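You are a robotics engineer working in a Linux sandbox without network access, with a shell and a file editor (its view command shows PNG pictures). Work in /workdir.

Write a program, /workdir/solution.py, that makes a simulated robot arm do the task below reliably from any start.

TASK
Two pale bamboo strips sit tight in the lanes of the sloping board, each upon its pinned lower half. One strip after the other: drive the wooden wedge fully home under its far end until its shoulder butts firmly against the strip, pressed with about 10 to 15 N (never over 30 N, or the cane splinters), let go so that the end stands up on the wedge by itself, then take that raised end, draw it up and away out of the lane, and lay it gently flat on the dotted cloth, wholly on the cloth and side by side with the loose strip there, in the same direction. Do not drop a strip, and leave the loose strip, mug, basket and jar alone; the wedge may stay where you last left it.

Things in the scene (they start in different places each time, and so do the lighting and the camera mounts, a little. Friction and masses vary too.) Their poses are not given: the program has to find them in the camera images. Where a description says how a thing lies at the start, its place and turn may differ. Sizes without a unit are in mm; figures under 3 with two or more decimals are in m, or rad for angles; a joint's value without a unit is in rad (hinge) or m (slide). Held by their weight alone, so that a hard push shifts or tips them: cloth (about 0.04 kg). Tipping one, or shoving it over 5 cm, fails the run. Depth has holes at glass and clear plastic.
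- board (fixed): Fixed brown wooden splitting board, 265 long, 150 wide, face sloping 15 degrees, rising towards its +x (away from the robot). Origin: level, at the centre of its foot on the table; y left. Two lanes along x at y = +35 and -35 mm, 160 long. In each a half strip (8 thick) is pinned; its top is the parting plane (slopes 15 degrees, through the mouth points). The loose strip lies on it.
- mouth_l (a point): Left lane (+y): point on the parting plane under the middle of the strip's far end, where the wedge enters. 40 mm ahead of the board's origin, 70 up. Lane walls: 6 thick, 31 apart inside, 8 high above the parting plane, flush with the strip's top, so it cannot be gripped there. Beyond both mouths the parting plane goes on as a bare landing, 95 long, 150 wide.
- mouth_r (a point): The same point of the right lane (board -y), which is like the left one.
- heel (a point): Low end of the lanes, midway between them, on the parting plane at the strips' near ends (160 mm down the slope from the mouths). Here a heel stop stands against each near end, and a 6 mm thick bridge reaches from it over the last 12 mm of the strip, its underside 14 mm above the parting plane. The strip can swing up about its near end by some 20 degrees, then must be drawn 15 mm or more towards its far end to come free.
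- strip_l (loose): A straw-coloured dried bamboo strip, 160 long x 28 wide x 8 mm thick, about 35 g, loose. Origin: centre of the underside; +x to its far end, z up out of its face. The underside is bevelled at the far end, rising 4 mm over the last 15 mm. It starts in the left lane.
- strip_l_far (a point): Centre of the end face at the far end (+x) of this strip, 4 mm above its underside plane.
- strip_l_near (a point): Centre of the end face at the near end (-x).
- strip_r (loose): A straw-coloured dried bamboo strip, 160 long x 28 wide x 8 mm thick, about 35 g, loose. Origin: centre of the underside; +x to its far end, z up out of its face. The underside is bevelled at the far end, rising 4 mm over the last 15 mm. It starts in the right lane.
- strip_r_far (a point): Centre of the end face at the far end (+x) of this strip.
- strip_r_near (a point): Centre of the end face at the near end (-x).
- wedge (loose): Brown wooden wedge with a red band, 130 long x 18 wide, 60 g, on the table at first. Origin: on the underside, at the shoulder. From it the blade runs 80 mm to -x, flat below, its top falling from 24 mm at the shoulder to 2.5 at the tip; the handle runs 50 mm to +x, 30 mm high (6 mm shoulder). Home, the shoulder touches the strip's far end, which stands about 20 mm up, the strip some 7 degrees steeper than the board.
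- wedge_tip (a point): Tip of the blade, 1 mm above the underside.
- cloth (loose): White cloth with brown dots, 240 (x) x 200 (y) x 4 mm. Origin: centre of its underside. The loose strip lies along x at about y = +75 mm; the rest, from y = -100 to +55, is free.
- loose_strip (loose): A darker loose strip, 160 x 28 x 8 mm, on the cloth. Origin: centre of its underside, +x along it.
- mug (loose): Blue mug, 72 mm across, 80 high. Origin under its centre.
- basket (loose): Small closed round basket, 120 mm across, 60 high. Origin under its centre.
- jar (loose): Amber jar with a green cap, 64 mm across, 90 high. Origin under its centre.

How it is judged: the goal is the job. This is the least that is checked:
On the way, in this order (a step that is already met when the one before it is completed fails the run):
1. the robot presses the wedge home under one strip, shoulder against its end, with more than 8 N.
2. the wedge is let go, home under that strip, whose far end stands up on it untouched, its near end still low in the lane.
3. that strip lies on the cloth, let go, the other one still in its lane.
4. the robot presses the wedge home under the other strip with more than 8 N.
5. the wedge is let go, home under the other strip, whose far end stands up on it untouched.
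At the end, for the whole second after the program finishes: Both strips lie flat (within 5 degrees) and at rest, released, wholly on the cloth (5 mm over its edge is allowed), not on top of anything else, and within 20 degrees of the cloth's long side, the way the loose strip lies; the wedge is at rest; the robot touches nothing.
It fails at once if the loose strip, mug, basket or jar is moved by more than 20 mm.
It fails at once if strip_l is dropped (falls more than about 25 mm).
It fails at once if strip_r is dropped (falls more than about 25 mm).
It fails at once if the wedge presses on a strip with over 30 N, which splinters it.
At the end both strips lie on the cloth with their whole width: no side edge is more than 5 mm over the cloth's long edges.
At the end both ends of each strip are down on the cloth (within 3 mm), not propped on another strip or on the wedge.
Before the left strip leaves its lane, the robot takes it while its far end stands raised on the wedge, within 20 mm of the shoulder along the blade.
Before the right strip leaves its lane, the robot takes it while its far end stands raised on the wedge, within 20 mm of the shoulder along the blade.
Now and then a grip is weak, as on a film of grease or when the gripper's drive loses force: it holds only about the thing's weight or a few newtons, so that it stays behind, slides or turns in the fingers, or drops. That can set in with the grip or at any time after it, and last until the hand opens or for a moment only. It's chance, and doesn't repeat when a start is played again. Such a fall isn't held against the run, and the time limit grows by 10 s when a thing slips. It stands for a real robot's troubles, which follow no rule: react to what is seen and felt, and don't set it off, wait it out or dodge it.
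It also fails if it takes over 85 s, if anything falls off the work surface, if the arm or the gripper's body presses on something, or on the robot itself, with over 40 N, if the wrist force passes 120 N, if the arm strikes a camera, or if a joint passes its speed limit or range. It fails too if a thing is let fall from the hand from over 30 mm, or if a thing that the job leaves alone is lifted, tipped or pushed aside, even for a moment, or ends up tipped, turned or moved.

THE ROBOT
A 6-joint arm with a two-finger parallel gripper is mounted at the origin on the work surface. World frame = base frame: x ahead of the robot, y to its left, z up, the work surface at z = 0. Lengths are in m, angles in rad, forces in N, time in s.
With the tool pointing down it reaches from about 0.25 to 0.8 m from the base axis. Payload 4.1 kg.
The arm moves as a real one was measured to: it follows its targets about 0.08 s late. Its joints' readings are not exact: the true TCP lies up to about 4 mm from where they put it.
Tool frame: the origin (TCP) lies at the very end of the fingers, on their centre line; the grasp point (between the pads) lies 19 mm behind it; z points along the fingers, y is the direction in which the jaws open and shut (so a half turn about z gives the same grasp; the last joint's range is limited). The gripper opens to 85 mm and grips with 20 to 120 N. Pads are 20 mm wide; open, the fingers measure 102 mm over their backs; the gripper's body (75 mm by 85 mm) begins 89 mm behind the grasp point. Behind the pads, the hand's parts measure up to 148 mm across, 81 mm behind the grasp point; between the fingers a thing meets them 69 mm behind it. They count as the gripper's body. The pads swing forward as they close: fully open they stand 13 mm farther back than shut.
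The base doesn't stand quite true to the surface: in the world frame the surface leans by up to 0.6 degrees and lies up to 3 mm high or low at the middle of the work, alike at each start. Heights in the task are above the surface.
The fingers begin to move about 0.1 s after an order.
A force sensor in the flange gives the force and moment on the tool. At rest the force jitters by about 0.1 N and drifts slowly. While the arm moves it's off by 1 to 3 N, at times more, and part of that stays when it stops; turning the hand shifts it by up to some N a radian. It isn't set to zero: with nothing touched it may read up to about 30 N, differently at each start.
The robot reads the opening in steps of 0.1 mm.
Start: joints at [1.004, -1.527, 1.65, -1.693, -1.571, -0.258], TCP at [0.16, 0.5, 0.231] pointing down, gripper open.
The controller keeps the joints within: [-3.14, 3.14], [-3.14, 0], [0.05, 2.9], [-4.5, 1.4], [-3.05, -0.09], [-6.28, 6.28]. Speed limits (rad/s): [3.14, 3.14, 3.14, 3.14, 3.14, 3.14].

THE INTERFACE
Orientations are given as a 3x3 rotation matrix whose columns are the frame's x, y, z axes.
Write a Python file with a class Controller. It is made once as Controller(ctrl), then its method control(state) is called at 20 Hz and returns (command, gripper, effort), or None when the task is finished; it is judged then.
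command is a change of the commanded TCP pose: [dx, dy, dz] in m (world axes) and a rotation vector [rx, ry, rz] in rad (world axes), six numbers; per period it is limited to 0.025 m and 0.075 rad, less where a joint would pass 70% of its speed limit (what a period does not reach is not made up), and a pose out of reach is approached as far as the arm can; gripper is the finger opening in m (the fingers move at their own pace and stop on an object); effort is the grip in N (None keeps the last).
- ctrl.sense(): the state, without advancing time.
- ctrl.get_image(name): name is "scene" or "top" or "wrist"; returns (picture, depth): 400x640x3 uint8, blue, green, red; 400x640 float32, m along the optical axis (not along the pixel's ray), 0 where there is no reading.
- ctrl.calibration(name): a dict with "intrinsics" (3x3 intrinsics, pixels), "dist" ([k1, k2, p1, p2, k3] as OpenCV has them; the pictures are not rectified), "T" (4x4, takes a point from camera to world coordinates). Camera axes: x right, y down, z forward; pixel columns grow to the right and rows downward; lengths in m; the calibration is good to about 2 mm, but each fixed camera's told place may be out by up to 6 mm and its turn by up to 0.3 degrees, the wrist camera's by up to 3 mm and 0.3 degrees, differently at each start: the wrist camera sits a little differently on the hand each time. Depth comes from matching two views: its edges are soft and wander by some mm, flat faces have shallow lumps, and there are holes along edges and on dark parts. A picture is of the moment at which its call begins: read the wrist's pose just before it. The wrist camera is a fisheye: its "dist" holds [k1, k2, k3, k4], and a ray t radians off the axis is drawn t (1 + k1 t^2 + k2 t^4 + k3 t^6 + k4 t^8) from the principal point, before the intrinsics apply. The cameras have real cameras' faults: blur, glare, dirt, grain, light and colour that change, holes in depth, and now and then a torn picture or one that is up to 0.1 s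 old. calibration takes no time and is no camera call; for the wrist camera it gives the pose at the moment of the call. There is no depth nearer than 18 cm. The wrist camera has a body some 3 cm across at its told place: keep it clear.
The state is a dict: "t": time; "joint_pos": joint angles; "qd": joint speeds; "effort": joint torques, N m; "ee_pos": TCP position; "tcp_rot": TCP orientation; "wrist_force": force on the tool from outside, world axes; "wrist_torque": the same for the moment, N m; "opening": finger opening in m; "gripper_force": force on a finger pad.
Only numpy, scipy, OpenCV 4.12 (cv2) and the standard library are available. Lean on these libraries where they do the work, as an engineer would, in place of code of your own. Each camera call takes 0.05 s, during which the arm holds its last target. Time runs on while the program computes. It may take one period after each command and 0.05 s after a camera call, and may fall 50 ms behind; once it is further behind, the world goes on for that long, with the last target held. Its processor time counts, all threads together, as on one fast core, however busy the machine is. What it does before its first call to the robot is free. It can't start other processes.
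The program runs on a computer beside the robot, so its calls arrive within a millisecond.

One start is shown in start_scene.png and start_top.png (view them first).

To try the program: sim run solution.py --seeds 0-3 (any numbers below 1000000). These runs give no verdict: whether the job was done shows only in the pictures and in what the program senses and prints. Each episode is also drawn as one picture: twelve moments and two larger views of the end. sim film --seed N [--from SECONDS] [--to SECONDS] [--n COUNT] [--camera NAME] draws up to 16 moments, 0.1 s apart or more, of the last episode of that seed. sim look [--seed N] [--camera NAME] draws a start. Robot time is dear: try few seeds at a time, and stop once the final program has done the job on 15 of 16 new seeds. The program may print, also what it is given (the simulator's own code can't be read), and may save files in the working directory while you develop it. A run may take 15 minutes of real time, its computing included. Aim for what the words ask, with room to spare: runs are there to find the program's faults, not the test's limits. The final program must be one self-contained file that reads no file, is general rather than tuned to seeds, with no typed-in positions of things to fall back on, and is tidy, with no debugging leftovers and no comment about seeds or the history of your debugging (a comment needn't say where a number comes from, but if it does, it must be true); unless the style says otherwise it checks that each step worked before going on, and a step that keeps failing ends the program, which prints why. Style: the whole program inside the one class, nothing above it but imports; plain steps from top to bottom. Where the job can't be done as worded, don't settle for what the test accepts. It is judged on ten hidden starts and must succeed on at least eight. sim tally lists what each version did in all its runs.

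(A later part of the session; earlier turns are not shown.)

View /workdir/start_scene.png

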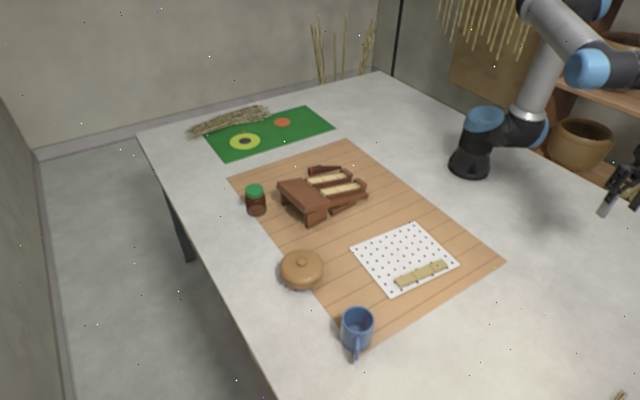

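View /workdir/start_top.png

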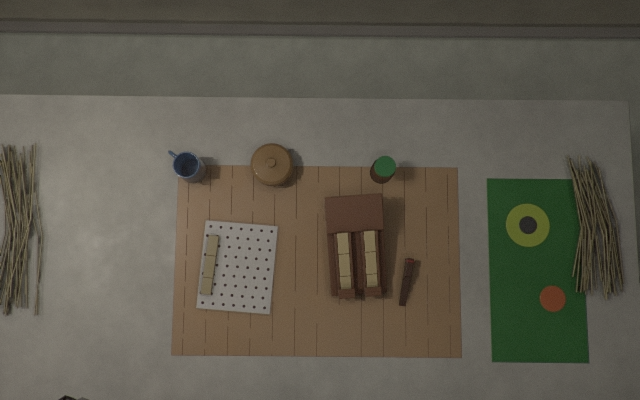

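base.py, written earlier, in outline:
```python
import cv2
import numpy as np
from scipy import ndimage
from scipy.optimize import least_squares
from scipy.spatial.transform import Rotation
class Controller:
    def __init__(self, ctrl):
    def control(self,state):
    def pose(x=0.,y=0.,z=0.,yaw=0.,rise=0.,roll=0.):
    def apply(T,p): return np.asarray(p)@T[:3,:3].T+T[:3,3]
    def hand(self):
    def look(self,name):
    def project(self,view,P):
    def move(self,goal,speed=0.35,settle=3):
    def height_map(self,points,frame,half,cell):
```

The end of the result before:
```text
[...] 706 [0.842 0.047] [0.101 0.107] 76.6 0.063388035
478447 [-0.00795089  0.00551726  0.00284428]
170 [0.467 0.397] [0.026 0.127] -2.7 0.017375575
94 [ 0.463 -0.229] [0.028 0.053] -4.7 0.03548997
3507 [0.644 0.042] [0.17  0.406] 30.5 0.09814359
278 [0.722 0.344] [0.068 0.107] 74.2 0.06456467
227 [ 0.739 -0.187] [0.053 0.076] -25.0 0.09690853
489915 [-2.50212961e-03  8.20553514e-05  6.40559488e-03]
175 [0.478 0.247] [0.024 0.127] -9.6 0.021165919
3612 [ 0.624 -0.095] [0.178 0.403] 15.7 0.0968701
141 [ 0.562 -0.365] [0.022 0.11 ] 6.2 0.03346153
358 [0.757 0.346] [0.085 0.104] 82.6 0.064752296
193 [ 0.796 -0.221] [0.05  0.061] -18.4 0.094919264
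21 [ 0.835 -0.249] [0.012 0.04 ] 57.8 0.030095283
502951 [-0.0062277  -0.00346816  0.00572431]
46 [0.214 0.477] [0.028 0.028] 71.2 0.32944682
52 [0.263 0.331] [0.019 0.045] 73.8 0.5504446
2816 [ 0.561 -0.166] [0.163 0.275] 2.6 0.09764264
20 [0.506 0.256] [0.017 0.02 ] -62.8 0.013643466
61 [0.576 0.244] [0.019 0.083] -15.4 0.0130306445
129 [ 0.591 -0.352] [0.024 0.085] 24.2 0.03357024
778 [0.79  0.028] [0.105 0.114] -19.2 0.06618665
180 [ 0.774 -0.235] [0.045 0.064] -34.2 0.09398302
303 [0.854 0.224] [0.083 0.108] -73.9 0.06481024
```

```bash
cd /workdir; cp base.py e1.py; cat >> e1.py <<'E'
    def snap(self,tag):
        import pickle
        o={'st':self.state}
        for n in ['wrist','scene']:
            o[n]=(self.ctrl.calibration(n),)+tuple(self.ctrl.get_image(n))
        pickle.dump(o,open(f'/workdir/d/e1_{tag}.pkl','wb'))
        print(tag,self.state['t'],(self.hand()-self.target)[:3,3]*1000,self.state['joint_pos'],self.state['wrist_force'],self.state['opening'])
    def creep(self,d,v,lim,dist,F=np.eye(4)):
        f0=self.state['wrist_force'].copy(); m0=self.state['wrist_torque'].copy(); p0=self.target[:3,3].copy()
        for i in range(int(dist/v/.05)):
            self.target[:3,3]+=d*v*.05
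            yield
            f=self.state['wrist_force']-f0
            if i%4==0 or -f@d>1: print(' ',round((self.target[:3,3]-p0)@d*1000,2),round((self.state['ee_pos']-p0)@d*1000,2),f@F[:3,:3],(self.state['wrist_torque']-m0)@F[:3,:3])
            if -f@d>lim: break
        for i in range(6):
            yield
            print('  h',round((self.state['ee_pos']-p0)@d*1000,2),(self.state['wrist_force']-f0)@F[:3,:3],(self.state['wrist_torque']-m0)@F[:3,:3])
        print('at',self.apply(np.linalg.inv(F),self.state['ee_pos'])*1000)
    def job(self):
        np.set_printoptions(precision=3,suppress=True,linewidth=200)
        D=np.diag([-1.,1,-1,1]);P=self.pose
        B=P(.62,-.036,0,np.radians(-12.9)); W=P(.519,-.38,0,np.radians(-23))@P(0.002)
        yield from self.move(P(.50,.29,.10)@D,speed=.15,settle=6); self.snap('cloth')
        yield from self.move(B@P(.06,0,.14)@D,settle=6); self.snap('board')
        yield from self.move(W@P(.025,0,.14)@D,settle=6); self.snap('wedge')
        yield from self.move(W@P(.025,0,.06)@D,settle=6); self.snap('wedge2')
        yield from self.move(W@P(.025,0,.01)@D,settle=6)
        yield from self.creep(np.array([0,0,-1.]),.01,3,.02)
        yield from self.move(P(z=.008)@self.target)
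        self.opening=0
        for i in range(14):
            yield
            print(self.state['opening'],self.state['gripper_force'],self.state['wrist_force'],self.state['wrist_torque'])
        self.snap('grip')
        yield from self.move(P(z=.13)@self.target,settle=6); self.snap('lift')
        M=B@P(.04,.035,.07,rise=self.SLOPE)
        yield from self.move(M@P(.12,0,.025,rise=.03)@D,settle=6); self.snap('pre')
        yield from self.creep(-M[:3,2],.01,2,.03,M); self.snap('down')
        yield from self.creep(-M[:3,0],.03,8,.08,M); self.snap('in')
        yield from self.creep(-M[:3,0],.006,7,.03,M); self.snap('home')
        self.opening=.045
        for i in range(14): yield
        yield from self.move(self.target@P(z=-.04),settle=6); self.snap('up')
        yield from self.move(self.target@P(.04),settle=6); self.snap('over')
E
sim run e1.py --seeds 0
python3 -c "
import pickle,cv2,numpy as np
a=[]
for t in 'cloth board wedge2 lift pre home up over'.split():
    c,im,d=pickle.load(open(f'd/e1_{t}.pkl','rb'))['wrist']
    z=cv2.applyColorMap(np.clip((d-.15)/.25*255,0,255).astype(np.uint8),cv2.COLORMAP_JET); z[d==0]=0
    a.append(np.hstack([cv2.resize(x[70:320,160:480],None,fx=2.4,fy=2.4,interpolation=cv2.INTER_CUBIC) for x in (im,z)]))
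cv2.imwrite('a.png',np.vstack(a[:4]));cv2.imwrite('b.png',np.vstack(a[4:]))"
```

View /workdir/a.png

View /workdir/b.png

```text
seed 0: ran (29.65 s)
  peaks (forces smoothed over 0.04 s; joint_speed as a share of its limit): {'wrist_N': 13.85, 'joint_speed': 0.29}
  printed:
    cloth 4.75 [-0.005 -0.001 -0.002] [ 0.292 -1.316  1.753 -2.007 -1.571 -2.85 ] [ -2.341   2.291 -13.223] 0.045010999999999995
    board 6.9 [-0.001 -0.014 -0.008] [-0.271 -1.115  1.363 -1.819 -1.571 -3.187] [ -2.476   3.929 -13.44 ] 0.045010999999999995
    wedge 8.95 [-0.01  -0.008 -0.008] [-0.824 -1.141  1.401 -1.831 -1.571 -3.564] [ -1.91    4.92  -13.514] 0.045010999999999995
    wedge2 9.9 [-0.012  0.005 -0.028] [-0.824 -1.075  1.519 -2.015 -1.571 -3.564] [ -1.968   4.311 -13.228] 0.045010999999999995
      0.5 0.04 [ 0.146 -0.144  0.032] [-0.003 -0.    -0.011]
      2.5 1.71 [ 0.567 -0.036 -0.476] [ 0.005 -0.002 -0.014]
      4.5 3.72 [ 0.054  0.042 -0.408] [ 0.005 -0.015 -0.001]
      6.5 5.72 [ 0.032 -0.269 -0.09 ] [-0.007 -0.018 -0.002]
      8.5 7.72 [ 0.072 -0.029 -0.093] [ 0.015 -0.009 -0.006]
      10.5 9.73 [ 0.547 -0.035  0.04 ] [ 0.012 -0.017 -0.012]
      11.0 10.13 [-2.411  2.09   6.84 ] [ 0.587  0.863 -0.101]
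      h 10.21 [-4.141  4.173 12.269] [ 1.058  1.605 -0.158]
      h 10.21 [-4.434  4.443 12.171] [ 1.14   1.671 -0.176]
      h 10.2 [-4.486  4.482 12.07 ] [ 1.125  1.662 -0.189]
      h 10.2 [-4.626  4.381 11.725] [ 1.119  1.648 -0.162]
      h 10.2 [-4.488  4.237 11.557] [ 1.116  1.632 -0.168]
      h 10.2 [-4.388  4.366 11.677] [ 1.103  1.647 -0.159]
    at [ 543.88  -390.707   -0.195]
    0.045010999999999995 0.0 [ -1.758   4.489 -13.762] [ 0.224 -0.026 -0.043]
    0.045010999999999995 0.0 [ -1.472   4.482 -13.817] [ 0.252 -0.037 -0.033]
    0.039036999999999995 0.0 [ -1.644   4.491 -13.888] [ 0.234 -0.022 -0.035]
    0.031620999999999996 0.0 [ -1.599   4.571 -14.034] [ 0.221 -0.021 -0.03 ]
    0.024102 0.41315299429697916 [ -2.583   3.017 -13.195] [-0.108  0.117 -0.037]
    0.016892 17.97763466835022 [-3.517  4.486 -8.549] [ 0.382  0.098 -0.211]
    0.014523 60.89009642601013 [ -2.432   4.767 -10.191] [ 0.315  0.2   -0.064]
    0.014523 60.92952847480774 [-2.147  4.966 -9.36 ] [ 0.327  0.171 -0.048]
    0.014523 60.92835545539856 [-2.346  4.809 -9.614] [ 0.312  0.163 -0.052]
    0.014523 60.92880964279175 [-2.13   4.762 -9.592] [ 0.316  0.152 -0.067]
    0.014523 60.92838406562805 [-2.214  4.767 -9.475] [ 0.317  0.153 -0.06 ]
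    0.014523 60.92805862426758 [-2.166  4.779 -9.717] [ 0.333  0.167 -0.064]
    0.014523 60.92830181121826 [-2.043  4.716 -9.513] [ 0.324  0.169 -0.056]
    0.014523 60.928884744644165 [-2.101  4.845 -9.402] [ 0.32   0.172 -0.063]
    grip 13.2 [ 0.158 -0.211  0.43 ] [-0.824 -1.016  1.576 -2.132 -1.571 -3.564] [-2.101  4.845 -9.402] 0.014523
    lift 14.3 [-0.027  0.039 -0.066] [-0.824 -1.139  1.406 -1.838 -1.571 -3.564] [ -1.86    4.553 -14.588] 0.014523
    pre 16.6 [-0.065  0.038 -0.147] [-0.219 -1.049  1.413 -2.226 -1.573 -3.135] [ -1.986   3.056 -15.712] 0.014523
      0.5 0.15 [-0.299  0.261  0.069] [ 0.006 -0.006 -0.009]
      2.5 1.83 [ 0.221 -0.088 -0.11 ] [-0.005  0.009 -0.017]
      4.5 3.84 [-0.09   0.231  0.423] [-0.011 -0.005 -0.015]
      6.5 5.84 [ 0.142  0.208 -0.109] [-0.011 -0.016 -0.018]
      8.5 7.84 [-0.014  0.294 -0.326] [-0.014  0.002 -0.007]
      10.5 9.83 [-0.265  0.424  0.042] [ 0.016  0.003 -0.015]
      12.5 11.84 [0.    0.854 0.402] [-0.01  -0.005 -0.01 ]
      14.5 13.84 [0.233 0.479 0.198] [ 0.005 -0.032 -0.004]
      15.5 14.73 [0.325 0.057 2.117] [-0.018  0.011 -0.005]
      h 15.09 [1.419 0.272 2.825] [ 0.     0.01  -0.003]
      h 15.25 [0.826 0.15  3.187] [-0.011  0.099  0.006]
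      h 15.28 [0.769 0.178 3.262] [-0.02   0.151 -0.014]
      h 15.28 [0.467 0.004 3.345] [-0.042  0.166 -0.007]
      h 15.27 [ 0.541 -0.098  3.414] [-0.025  0.185 -0.001]
      h 15.27 [0.619 0.216 3.309] [-0.037  0.191 -0.008]
    at [120.123   0.      9.728]
    down 18.55 [ 0.058 -0.013  0.252] [-0.219 -1.027  1.419 -2.255 -1.573 -3.135] [ -2.19    3.324 -12.355] 0.014523
      1.5 -0.06 [ 1.962 -0.045 -0.04 ] [ 0.052 -0.479 -0.017]
      3.0 0.67 [ 1.524 -0.121  0.165] [ 0.044 -0.433  0.01 ]
      4.5 1.92 [ 1.249  0.519 -0.076] [ 0.046 -0.413  0.006]
      6.0 3.38 [ 1.27   0.302 -0.215] [ 0.037 -0.408  0.001]
      7.5 4.87 [ 1.74   0.146 -0.413] [ 0.028 -0.413  0.006]
      9.0 6.37 [ 1.6    0.365 -0.557] [ 0.032 -0.414  0.01 ]
      10.5 7.86 [ 1.406 -0.536 -0.316] [ 0.037 -0.398 -0.007]
      12.0 9.37 [ 1.803 -0.098 -0.266] [ 0.048 -0.409 -0.003]
      13.5 10.86 [ 1.667  0.151 -0.112] [ 0.051 -0.405  0.003]
      15.0 12.36 [ 1.622 -0.076 -0.106] [ 0.043 -0.407 -0.005]
      16.5 13.86 [1.344 0.136 0.206] [ 0.046 -0.383  0.001]
      18.0 15.36 [1.103 0.227 0.079] [ 0.051 -0.41   0.003]
      19.5 16.85 [ 0.991  0.077 -0.03 ] [ 0.043 -0.414 -0.001]
      21.0 18.35 [ 1.265 -0.155 -0.716] [ 0.036 -0.414  0.009]
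      22.5 19.85 [ 1.312 -0.305 -0.654] [ 0.048 -0.415  0.002]
      24.0 21.35 [1.154 0.408 0.096] [ 0.048 -0.383 -0.   ]
      25.5 22.87 [ 1.479  0.341 -0.01 ] [ 0.055 -0.365  0.001]
      27.0 24.36 [ 1.588  0.238 -0.346] [ 0.06  -0.413  0.003]
      28.5 25.83 [ 2.131  0.636 -0.226] [ 0.059 -0.497  0.002]
      30.0 27.31 [1.891 0.597 0.278] [ 0.06  -0.496 -0.007]
      31.5 28.8 [ 1.908  0.045 -0.258] [ 0.042 -0.515 -0.001]
      33.0 30.3 [ 1.632 -0.011  0.162] [ 0.048 -0.502  0.004]
      34.5 31.8 [1.668 0.452 0.101] [ 0.054 -0.498  0.006]
      36.0 33.3 [ 1.56  -0.162 -0.248] [ 0.049 -0.497  0.008]
      37.5 34.79 [ 1.378 -0.086  0.237] [ 0.046 -0.493 -0.009]
      39.0 36.29 [ 1.85  -0.257  0.352] [ 0.036 -0.495  0.007]
      40.5 37.79 [2.067 0.405 0.05 ] [ 0.059 -0.513  0.002]
      42.0 39.28 [ 1.714  0.024 -0.154] [ 0.062 -0.507 -0.005]
      43.5 40.78 [ 2.162 -0.062  0.086] [ 0.041 -0.519 -0.008]
      45.0 42.27 [ 2.362 -0.126  0.391] [ 0.057 -0.51   0.003]
      46.5 43.77 [ 2.151 -0.038  0.367] [ 0.045 -0.521 -0.006]
      48.0 45.27 [1.844 0.101 0.077] [ 0.027 -0.508  0.013]
      49.5 46.77 [2.042 0.274 0.407] [ 0.044 -0.515  0.002]
      51.0 48.27 [ 1.864 -0.01   0.202] [ 0.034 -0.512  0.002]
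      52.5 49.77 [2.011 0.05  0.461] [ 0.038 -0.517  0.011]
      54.0 51.27 [1.965 0.335 0.175] [ 0.04  -0.525 -0.004]
      55.5 52.77 [2.089 0.013 0.068] [ 0.047 -0.52   0.004]
      57.0 54.27 [2.08  0.009 0.104] [ 0.053 -0.52  -0.016]
      58.5 55.77 [2.522 0.269 0.2  ] [ 0.05  -0.527  0.006]
      60.0 57.26 [2.323 0.128 0.059] [ 0.043 -0.529  0.012]
      61.5 58.76 [ 2.228  0.332 -0.144] [ 0.056 -0.525 -0.002]
      63.0 60.25 [1.76  0.086 0.361] [ 0.048 -0.513  0.003]
      64.5 61.75 [ 2.009 -0.061  0.554] [ 0.046 -0.513  0.004]
      66.0 63.26 [ 2.258 -0.134  0.848] [ 0.046 -0.529  0.016]
      67.5 64.75 [ 1.913  0.063 -0.004] [ 0.045 -0.506  0.007]
      69.0 66.25 [1.865 0.069 0.534] [ 0.055 -0.502 -0.002]
      70.5 67.75 [ 1.807 -0.07   0.685] [ 0.052 -0.526  0.004]
      72.0 69.24 [1.859 0.036 0.613] [ 0.043 -0.509  0.016]
      73.5 70.74 [2.359 0.319 0.687] [ 0.037 -0.508 -0.005]
      75.0 72.24 [2.386 0.448 0.587] [ 0.039 -0.536  0.001]
      76.5 73.74 [2.283 0.201 1.002] [ 0.059 -0.514  0.011]
      78.0 75.24 [2.611 0.243 0.627] [ 0.047 -0.525  0.003]
      79.5 76.73 [1.714 0.812 0.442] [ 0.057 -0.508 -0.016]
      h 78.15 [1.692 0.072 0.868] [ 0.049 -0.46  -0.006]
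      h 78.8 [1.994 0.575 0.771] [ 0.039 -0.481  0.003]
      h 79.01 [2.345 0.357 0.698] [ 0.057 -0.512  0.007]
      h 79.04 [2.189 0.428 0.622] [ 0.066 -0.546  0.   ]
      h 79.04 [1.971 0.568 0.777] [ 0.073 -0.549  0.001]
      h 79.04 [2.521 0.358 0.795] [ 0.077 -0.547 -0.016]
    at [40.957 -0.005  9.944]
    in 21.6 [ 0.317 -0.078  0.547] [-0.218 -1.168  1.695 -2.391 -1.573 -3.135] [  0.064   3.175 -10.934] 0.014523
      0.3 -0.45 [-0.347  0.502 -0.163] [-0.007 -0.002 -0.004]
      1.5 0.58 [-0.33  -0.058  0.07 ] [-0.029  0.007  0.029]
      2.7 1.78 [-0.578 -0.005 -0.15 ] [-0.031  0.016  0.016]
      3.9 2.97 [-0.49   0.271 -0.107] [-0.016  0.01   0.014]
      5.1 4.18 [-0.41  -0.174 -0.358] [-0.033 -0.002  0.023]
      6.3 5.37 [-0.21  -0.035 -0.239] [-0.028  0.015  0.024]
      7.5 6.57 [-0.367  0.05   0.022] [-0.014  0.018  0.021]
      8.7 7.77 [-0.202 -0.13  -0.089] [-0.038  0.021  0.011]
      9.9 8.97 [-0.221  0.017 -0.027] [-0.019  0.012 -0.006]
      11.1 10.17 [-0.099 -0.028  0.162] [-0.034  0.024  0.022]
      12.3 11.37 [-0.629 -0.256  0.109] [-0.031  0.011  0.021]
      13.5 12.57 [ 0.003 -0.17  -0.235] [-0.02   0.012  0.02 ]
      14.7 13.76 [-0.077 -0.163  0.076] [-0.034  0.01   0.02 ]
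      15.9 14.96 [ 0.097 -0.288  0.011] [-0.037  0.011  0.028]
      17.1 16.16 [-0.075 -0.199 -0.   ] [-0.015  0.015  0.022]
      18.3 17.36 [-0.681 -0.245  0.252] [-0.028  0.025  0.007]
      19.5 18.56 [-0.244 -0.183 -0.003] [-0.032  0.017  0.018]
      20.7 19.76 [-0.265 -0.306 -0.049] [-0.043  0.008  0.023]
      21.9 20.96 [-0.455 -0.311  0.162] [-0.014 -0.05   0.006]
      22.2 21.17 [ 1.173 -0.26   0.077] [-0.017 -0.379  0.019]
      22.5 21.32 [ 2.395 -0.055  0.006] [-0.007 -0.758  0.031]
      22.8 21.44 [ 3.64   0.133 -0.066] [ 0.009 -1.153  0.038]
      23.1 21.56 [ 5.027 -0.285 -0.114] [ 0.029 -1.56   0.036]
      23.4 21.66 [ 6.542 -0.227 -0.318] [ 0.033 -1.992  0.035]
      23.7 21.76 [ 7.983  0.065 -0.355] [ 0.044 -2.433  0.035]
      h 21.84 [ 9.    -0.046 -0.108] [ 0.056 -2.784  0.045]
      h 21.86 [ 9.361  0.077 -0.222] [ 0.077 -2.864  0.034]
      h 21.87 [ 9.205  0.103 -0.456] [ 0.083 -2.895  0.04 ]
      h 21.87 [ 9.398  0.175 -0.436] [ 0.081 -2.912  0.027]
      h 21.87 [ 9.379  0.388 -0.3  ] [ 0.085 -2.901  0.024]
      h 21.87 [ 9.413  0.341 -0.392] [ 0.088 -2.902  0.038]
    at [18.629 -0.101 10.732]
    home 25.95 [ 1.389 -0.422  1.664] [-0.218 -1.207  1.77  -2.43  -1.573 -3.134] [ 9.102  1.456 -8.877] 0.014523
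    up 27.45 [-0.002  0.001  0.032] [-0.218 -1.276  1.756 -2.343 -1.573 -3.134] [ -1.489   3.426 -15.401] 0.045010999999999995
    over 28.25 [-0.008  0.01   0.021] [-0.217 -1.343  1.879 -2.398 -1.573 -3.134] [ -1.276   3.371 -15.035] 0.045010999999999995
seed 0 drawn, picture: /workdir/pics/film_5_0.png
1 run
```

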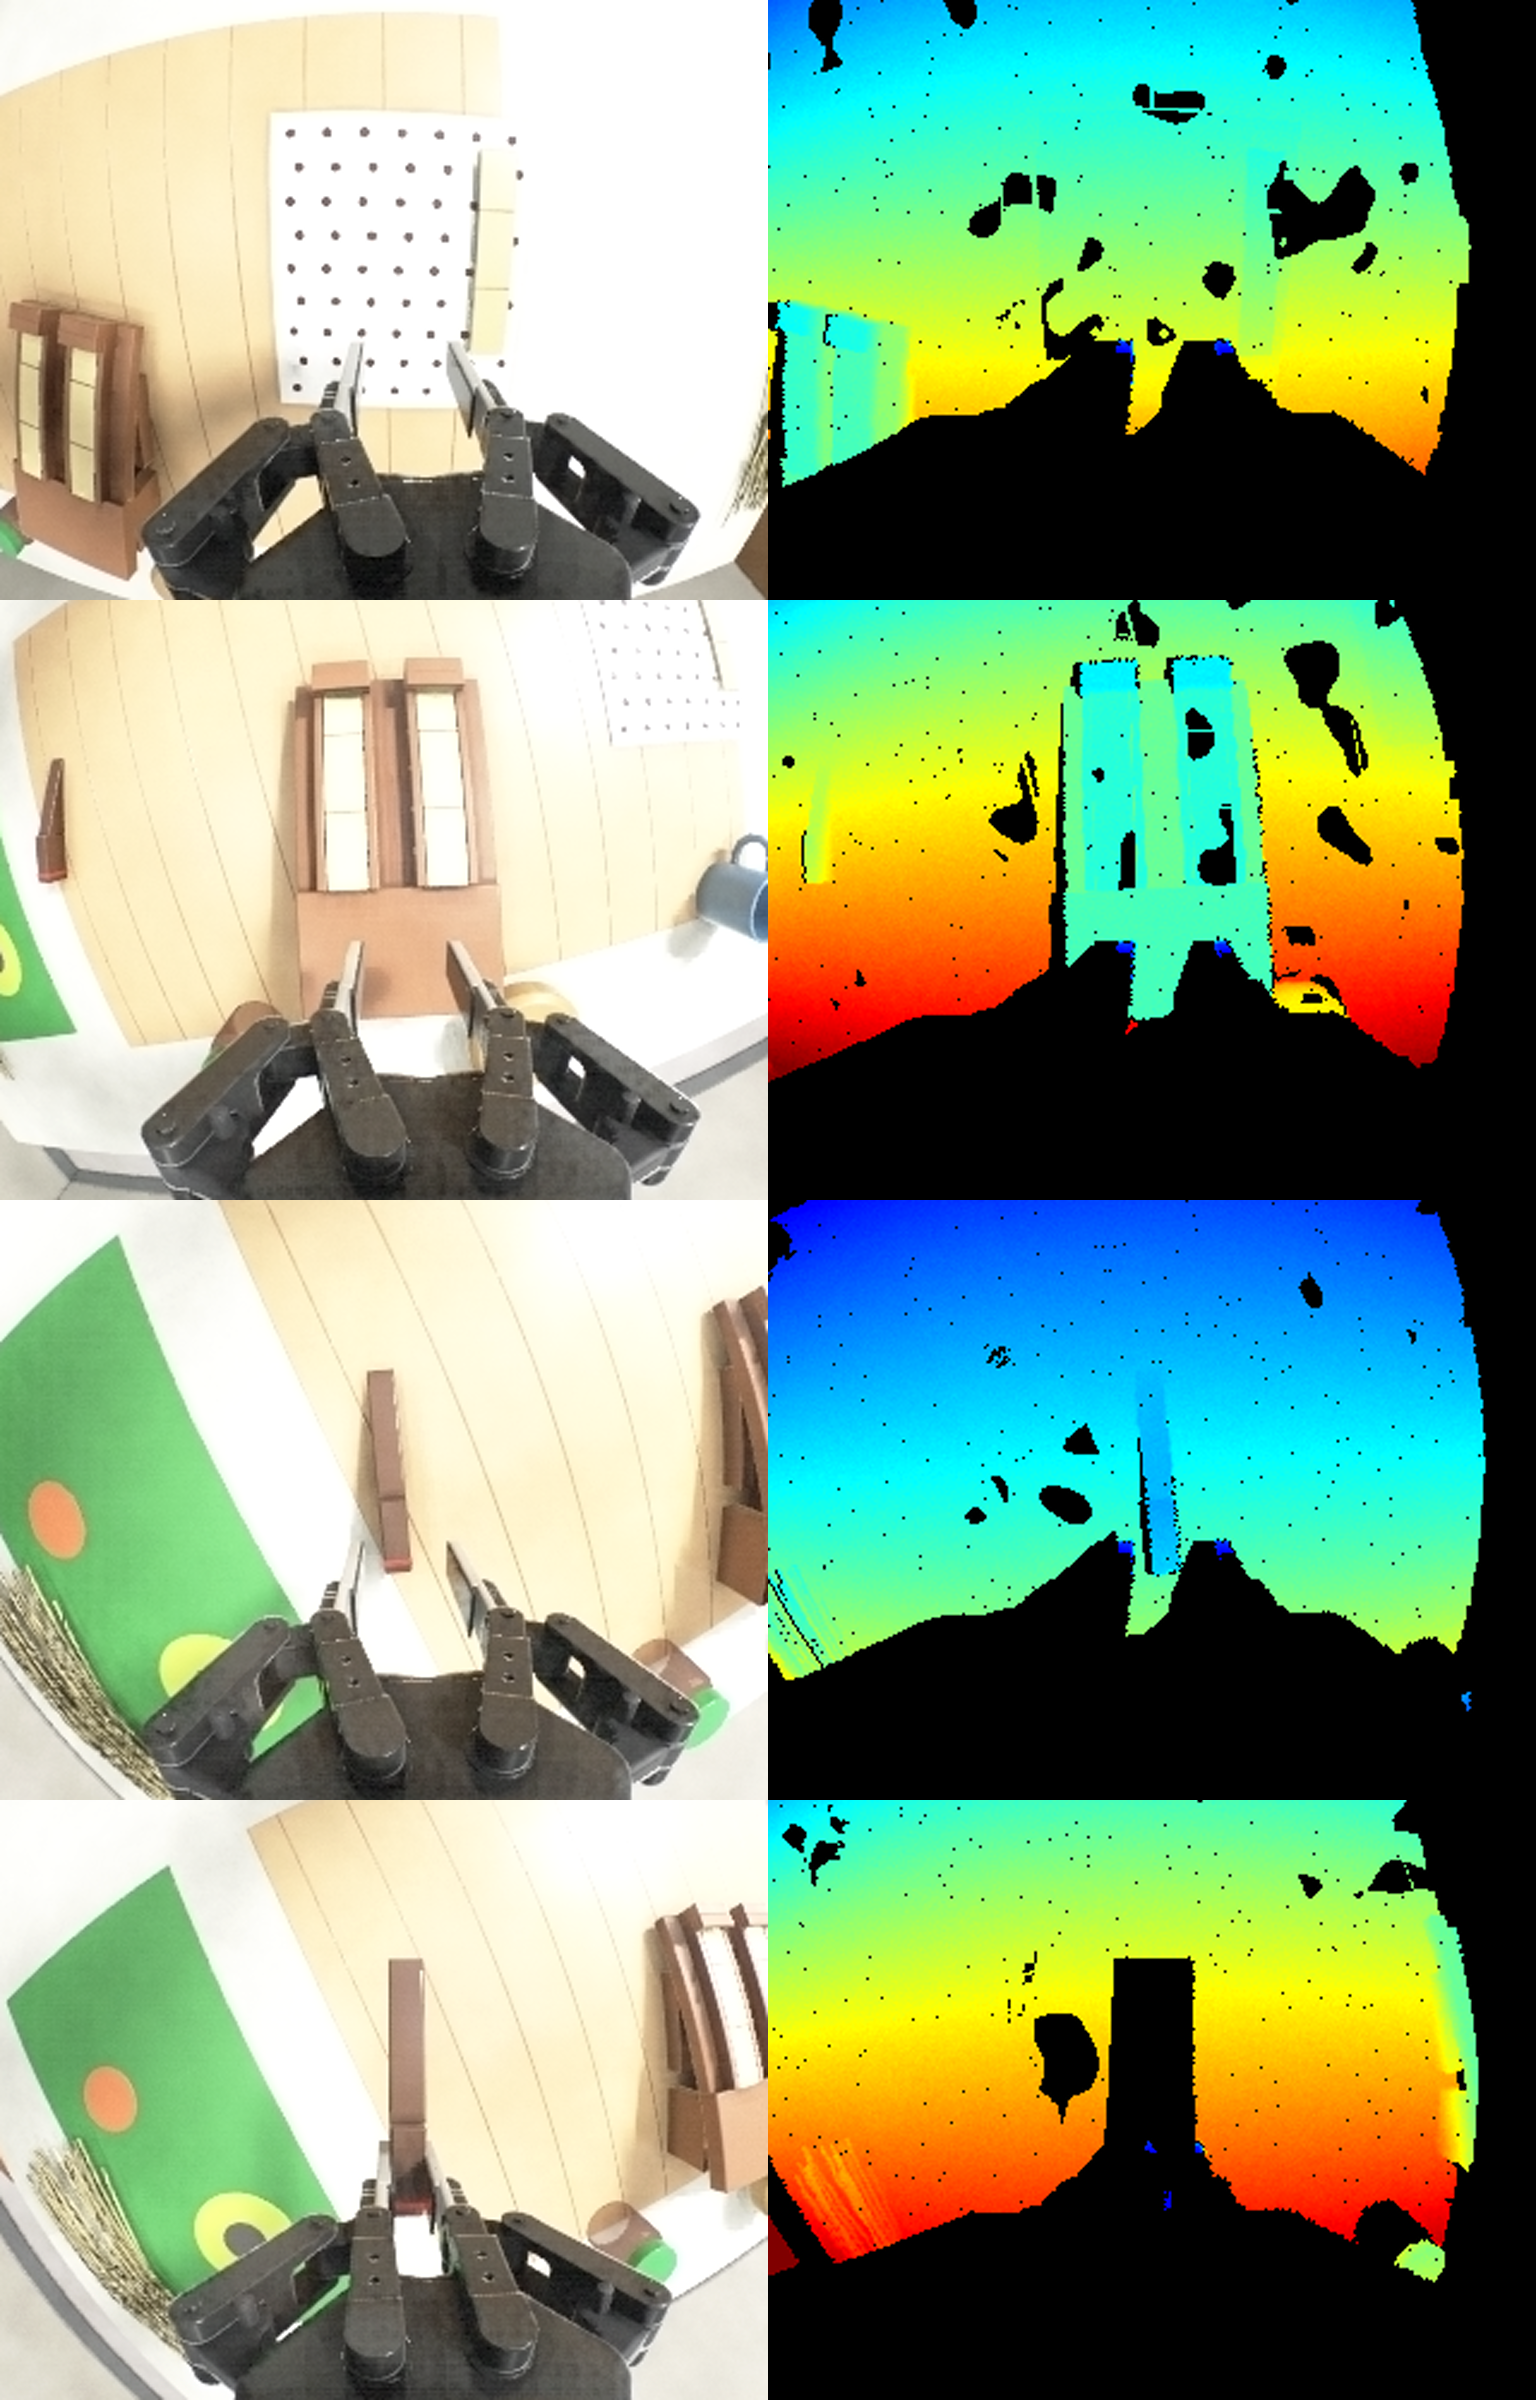

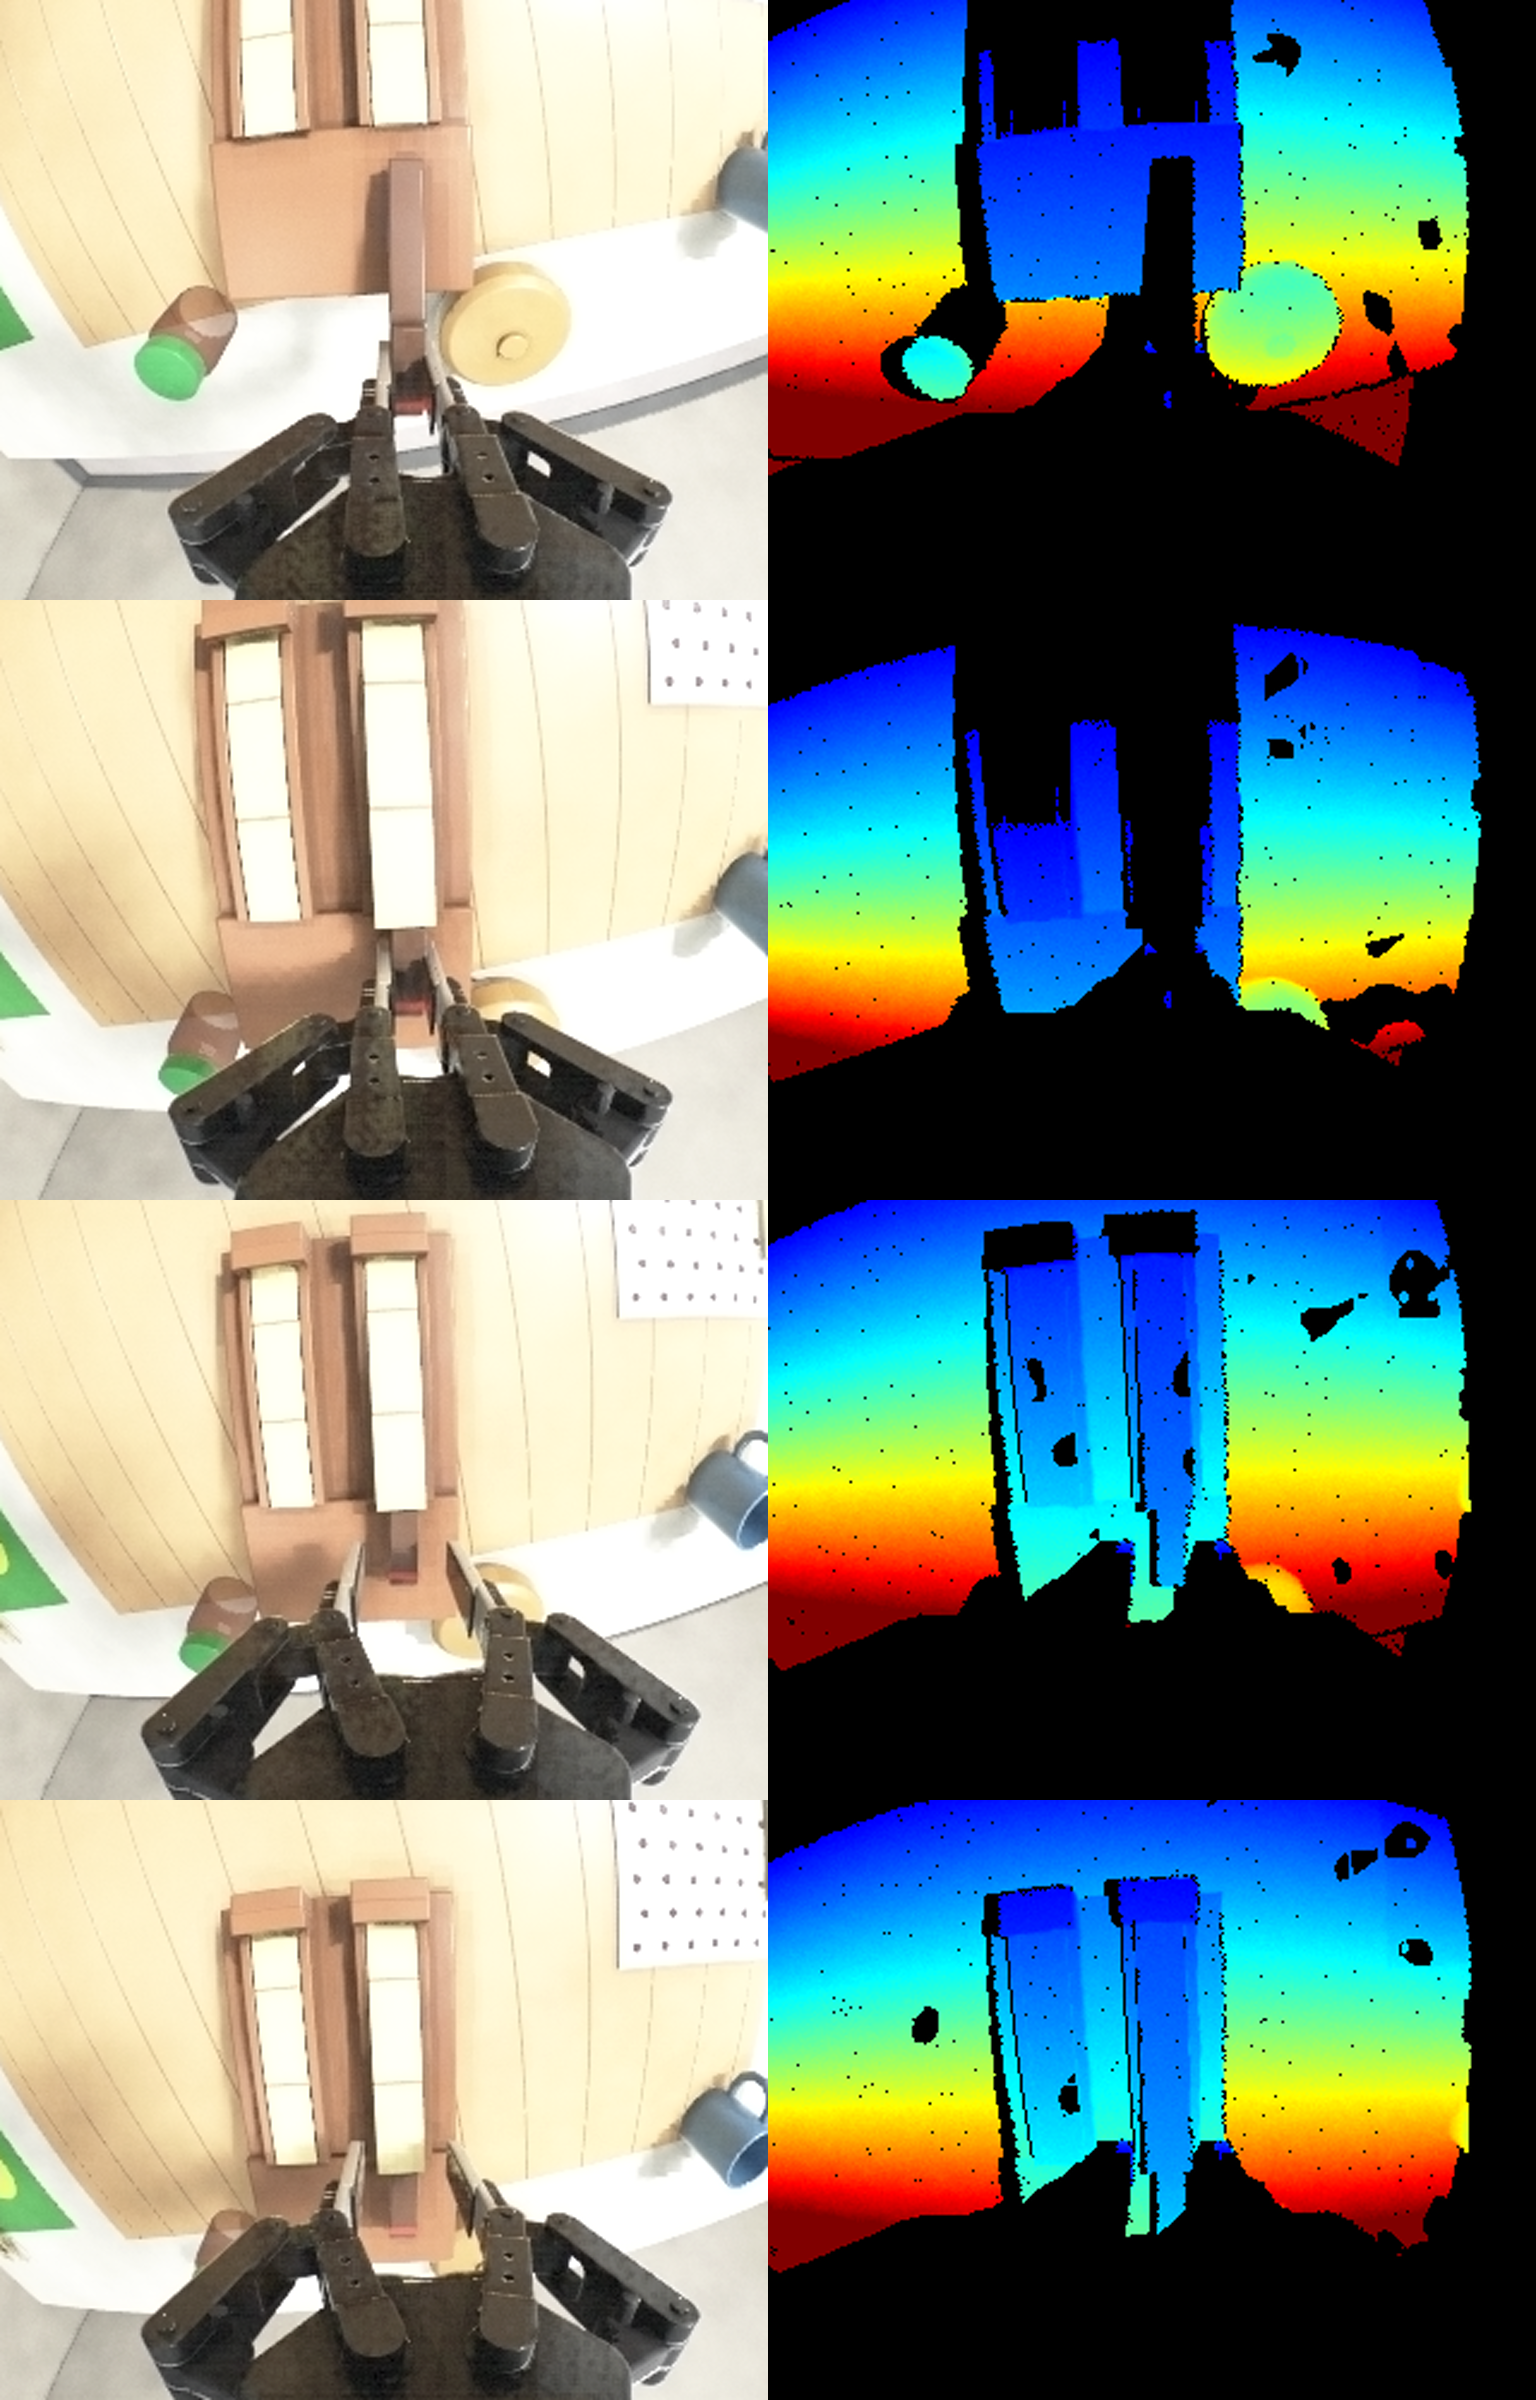

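```bash
cd /workdir; cat > t2.py <<'E'
import pickle,glob,time
from base import *
class Fake:
    def __init__(s,o): s.o=o
    def calibration(s,n): return s.o[n][0]
    def get_image(s,n): return s.o[n][1:]
np.set_printoptions(precision=1,suppress=True,linewidth=220)
P=Controller.pose
B=P(.62,-.036,0,np.radians(-12.9)); W=P(.519,-.38,0,np.radians(-23)); M=B@P(.04,0,.07,rise=np.radians(15))
out=[]
for t,F in [('cloth',P(.46,.29)),('board',M@P(-.04)),('wedge',W),('wedge2',W),('up',M@P(-.04)),('over',M@P(-.04))]:
    c=Controller.__new__(Controller);c.rays={};c.ctrl=Fake(pickle.load(open(f'd/e1_{t}.pkl','rb')))
    t0=time.time();v=c.look('wrist');t1=time.time();v=c.look('wrist');t2=time.time(); pl=c.table(v); print(t,pl*1000,(pl[:2]@F[:2,3]+pl[2])*1000,t1-t0,t2-t1,time.time()-t2)
    H,ok=c.height_map(v['points'],F,(.15,.12),.002)
    z=cv2.applyColorMap(np.clip((H+.012)/.048*255,0,255).astype(np.uint8),cv2.COLORMAP_TURBO); z[~ok]=0
    out.append(cv2.resize(z[::-1,::-1],None,fx=4,fy=4,interpolation=0))
    H[~ok]=np.nan
    if t in('board','up'):
        print(np.nanmedian(H[:,75:81],1)*1000); print(np.nanmedian(H[70:80],0)*1000)
    if t=='wedge2': print(np.nanmax(H[:,50:70],1)*1000)
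    if t=='cloth': print(np.nanmedian(H[60:90],0)*1000, np.nanstd(H[40:100,30:80])*1000)
cv2.imwrite('a.png',np.vstack([np.hstack(out[:3]),np.hstack(out[3:])]))
E
python3 -W ignore t2.py
```

View /workdir/a.png

```text
cloth [ 2.7 -5.3  4.5] 4.153289440018092 0.05191946029663086 0.014269351959228516 0.0057795047760009766
[ 4.7  4.7  4.7  4.3  4.7  4.1  4.1  4.2  4.8  5.7  7.6  7.7  7.7  7.9  7.9  7.2  7.9  7.9  7.5  7.4  7.4  7.9  7.7  7.4  7.7  7.7  7.3  7.3  7.7  7.5  7.4  7.3  7.4  7.3  7.6  7.6  7.6  7.3  7.2  7.3  7.4  7.3  7.5
  7.7  7.6  7.8  7.3  7.4  7.9  7.3  7.2  7.2  7.8  7.6  7.4  7.3  7.3  7.3  6.9  7.2  7.5  7.3  7.2  7.5  7.4  7.1  7.   7.   6.7  6.5  7.   7.   7.1  7.3  7.2  7.2  7.6  7.2  7.2  6.7  7.1  7.1  7.   7.2  7.8  7.1
  6.9  6.7  7.3 11.4 14.8 15.1 14.9 14.7 15.  15.1 15.1 14.9 14.9 15.  15.2 14.7 14.6 13.2  9.3  7.2  7.   7.   6.8  5.4  4.1  2.7  2.5  2.9  3.3  3.4  3.1  2.8  2.8  2.3  2.5] 5.9957776
board [-1.4 -7.6  3.5] 2.885661542529092 0.03902864456176758 0.013838529586791992 0.003920555114746094
[ nan  nan  nan  nan  nan  nan 21.9 23.3 23.1 23.2 23.4 24.  23.8 23.3 24.  23.6 23.7 23.  18.  12.5 10.8 10.8 11.4 11.2 10.3 10.7 11.2 11.7 11.2 11.6 11.5 11.6 11.3 11.5 11.8 11.7 10.9 10.7 11.3 11.1 12.8 11.4 11.5
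 11.3 11.2 11.3 11.3 11.1 11.5 11.2 11.3 11.  10.7 11.7 10.8 11.3 11.8 11.5 11.7 11.3 11.1 11.2 11.4 11.6 11.5 11.2 11.7 12.1 11.8 11.5 11.4 10.8 10.8 11.4 11.5 11.4 11.9 11.7 10.8 10.8 12.1  nan  nan  nan  nan  nan
  nan  nan  nan  nan  nan  nan  8.6  4.   2.9  3.3  3.4  2.4  2.8  3.5  2.9  3.   3.1  2.8  3.2  3.4  2.4  2.9  2.7  3.6  3.7  3.   5.   nan  nan  nan  nan  nan  nan  nan  nan  nan  nan  nan  nan  nan  nan  nan  nan
  nan  nan  nan  nan  nan  nan  nan  nan  nan  nan  nan  nan  nan  nan  nan  nan  nan  nan  nan  nan  nan  nan]
[-57.4 -56.2 -56.5 -57.7 -59.  -58.4 -57.8 -59.  -55.7 -58.2 -54.8   nan   nan   nan   nan   nan   nan   nan   nan   nan   nan  -5.3  -4.5  -5.4  -5.3  -5.2  -5.1  -5.1  -2.3   2.    9.3  10.2  10.8   7.8  10.5  10.6
  10.9  10.6  11.2  10.9  11.1  11.6  11.   11.   10.8  11.1  11.5   8.1   9.5  10.9  10.9   9.   -3.7  -4.8  -4.4  -4.3  -4.9  -4.3  -4.8  -5.   -4.6  -4.9  -5.5  -5.2  -4.1   4.1  11.   10.8  11.1  10.1  11.   11.4
  11.7  11.6  11.5  11.3  11.5  11.6  11.1  11.4  11.4  10.5   nan  10.4  11.3  11.2   9.6   4.5  -2.6  -3.5  -4.4  -4.4  -4.5  -4.8  -6.1  -6.8 -12.1 -16.8   nan   nan   nan -39.6   nan -53.3 -54.8 -57.4 -60.3 -59.7
 -59.  -59.9 -60.5 -59.7 -59.  -60.5 -60.8 -59.  -59.8 -60.8 -58.7 -59.  -60. ]
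wedge [ -3.4 -10.3   1.7] 3.831014601856889 0.0368952751159668 0.01626443862915039 0.0047800540924072266
wedge2 [ -3.9 -10.4   1.7] 3.5707860265900506 0.03434443473815918 0.014948368072509766 0.0042459964752197266
[ 5.4  5.4  5.   5.6  4.9  4.5  5.   5.3  6.8  5.1  4.8  4.   4.3  4.1  5.3  4.7  5.7  5.   5.3  5.1  6.7  4.6  5.2  5.9  5.   4.8  5.   5.3  5.8  4.5  5.2  5.4  4.9  4.7  4.8  4.6  5.5  7.8  7.7  8.8  8.4  9.9  9.2
 10.  10.3 12.5 12.1 12.  12.6 13.3 14.1 15.7 15.2 15.3 15.7 17.3 16.8 17.9 18.4 18.6 19.5 20.4 20.3 21.5 21.9 21.8 22.9 22.7 24.3 24.6 24.3 26.2 26.2 26.6 26.6 27.  31.4 33.5 33.7 33.9 33.3 33.6 33.8 33.6 33.8 33.4
 33.2 34.1 33.9 33.7 33.4 34.  33.5 33.3 33.2 34.2 33.7 33.8 33.7 33.8 31.9 30.9 12.3  2.9 15.5 16.  11.6  8.6  5.8  5.1  5.2  5.1  5.2  4.2  3.8  4.4  3.6  4.1  3.9  3.8  4.   4.4  4.3  3.7  4.1  3.2  3.2  4.1  3.7
  3.8  3.6  3.9  2.9  4.1  nan  nan  nan  nan  nan  nan  nan  nan  nan  nan  nan  nan  nan  nan  nan  nan  nan]
up [ -3.2 -11.1   5.1] 3.536038787416253 0.03367781639099121 0.01353311538696289 0.003343820571899414
[ nan  nan  nan  nan  nan  nan  nan  nan  nan  nan  nan  nan  nan  nan  nan  nan  nan  nan 18.  15.7 14.  14.  13.9 14.2 14.6 14.8 15.7 16.1 16.  16.1 17.2 17.3 17.2 17.4 18.1 18.4 18.2 18.4 18.5 19.1 19.2 20.1 19.5
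 20.1 20.6 21.2 20.7 21.3 21.4 22.  22.7 22.3 23.  23.2 23.4 23.3 24.2 24.6 24.5 24.9 25.3 24.8 25.6 26.2 26.4 26.9 27.1 27.  27.1 27.3 27.5 28.5 28.2 28.9 29.2 29.2 29.8 30.1 30.2 30.7 31.  31.6 31.6 31.5 31.8 32.2
 32.7 32.6 33.  33.  33.  33.7 33.2 33.7 33.4 34.1 34.  33.7 33.7 34.  33.8 33.6 33.7 33.3 33.  33.4 33.6 33.4 32.7 33.2 33.7 33.3 33.3 34.  34.1 33.8 33.1 32.   nan  nan  nan  nan 16.2 11.5  nan  nan  4.8  3.9  3.6
  3.8  4.   3.9  3.4  3.4  3.6  3.9  3.6  3.8  4.2  nan  nan  nan  nan  nan  nan  nan  nan  nan  nan  nan  nan]
[-56.1 -56.2 -56.3 -56.4 -55.7   nan   nan   nan   nan   nan   nan   nan   nan   nan   nan   nan   nan   nan   nan   nan   nan  -4.6  -4.5  -4.   -4.   -3.8  -3.5  -1.    nan   5.4  11.   11.4  11.7  11.5  11.3  11.7
  11.3  12.1  11.8  12.1  11.7  12.4  12.1  13.   11.8  12.3  12.   11.1   9.7  12.1  11.9   9.9  -1.   -4.1  -4.2  -3.9  -4.   -3.9  -4.7  -4.4  -4.1  -4.1  -4.6  -3.8   nan  11.   12.   12.1  13.3  28.6  28.6  29.
  28.5  29.5  28.7  28.9  29.4  29.6  28.9  29.   29.5  28.9  27.5  21.5  12.6  11.9  10.7   1.3  -3.9  -3.6  -4.   -3.5  -4.3  -4.3  -4.   -4.1  -7.1   nan   nan   nan -44.3 -52.7 -55.7 -58.8 -58.6 -59.4 -57.9 -60.
 -58.1 -59.3 -59.  -58.8 -58.5 -58.9 -59.1 -59.4 -58.3 -59.1 -59.5 -59.8 -59. ]
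over [ -3.6 -10.8   5.6] 3.749677384752588 0.051575660705566406 0.012634038925170898 0.002856016159057617
```

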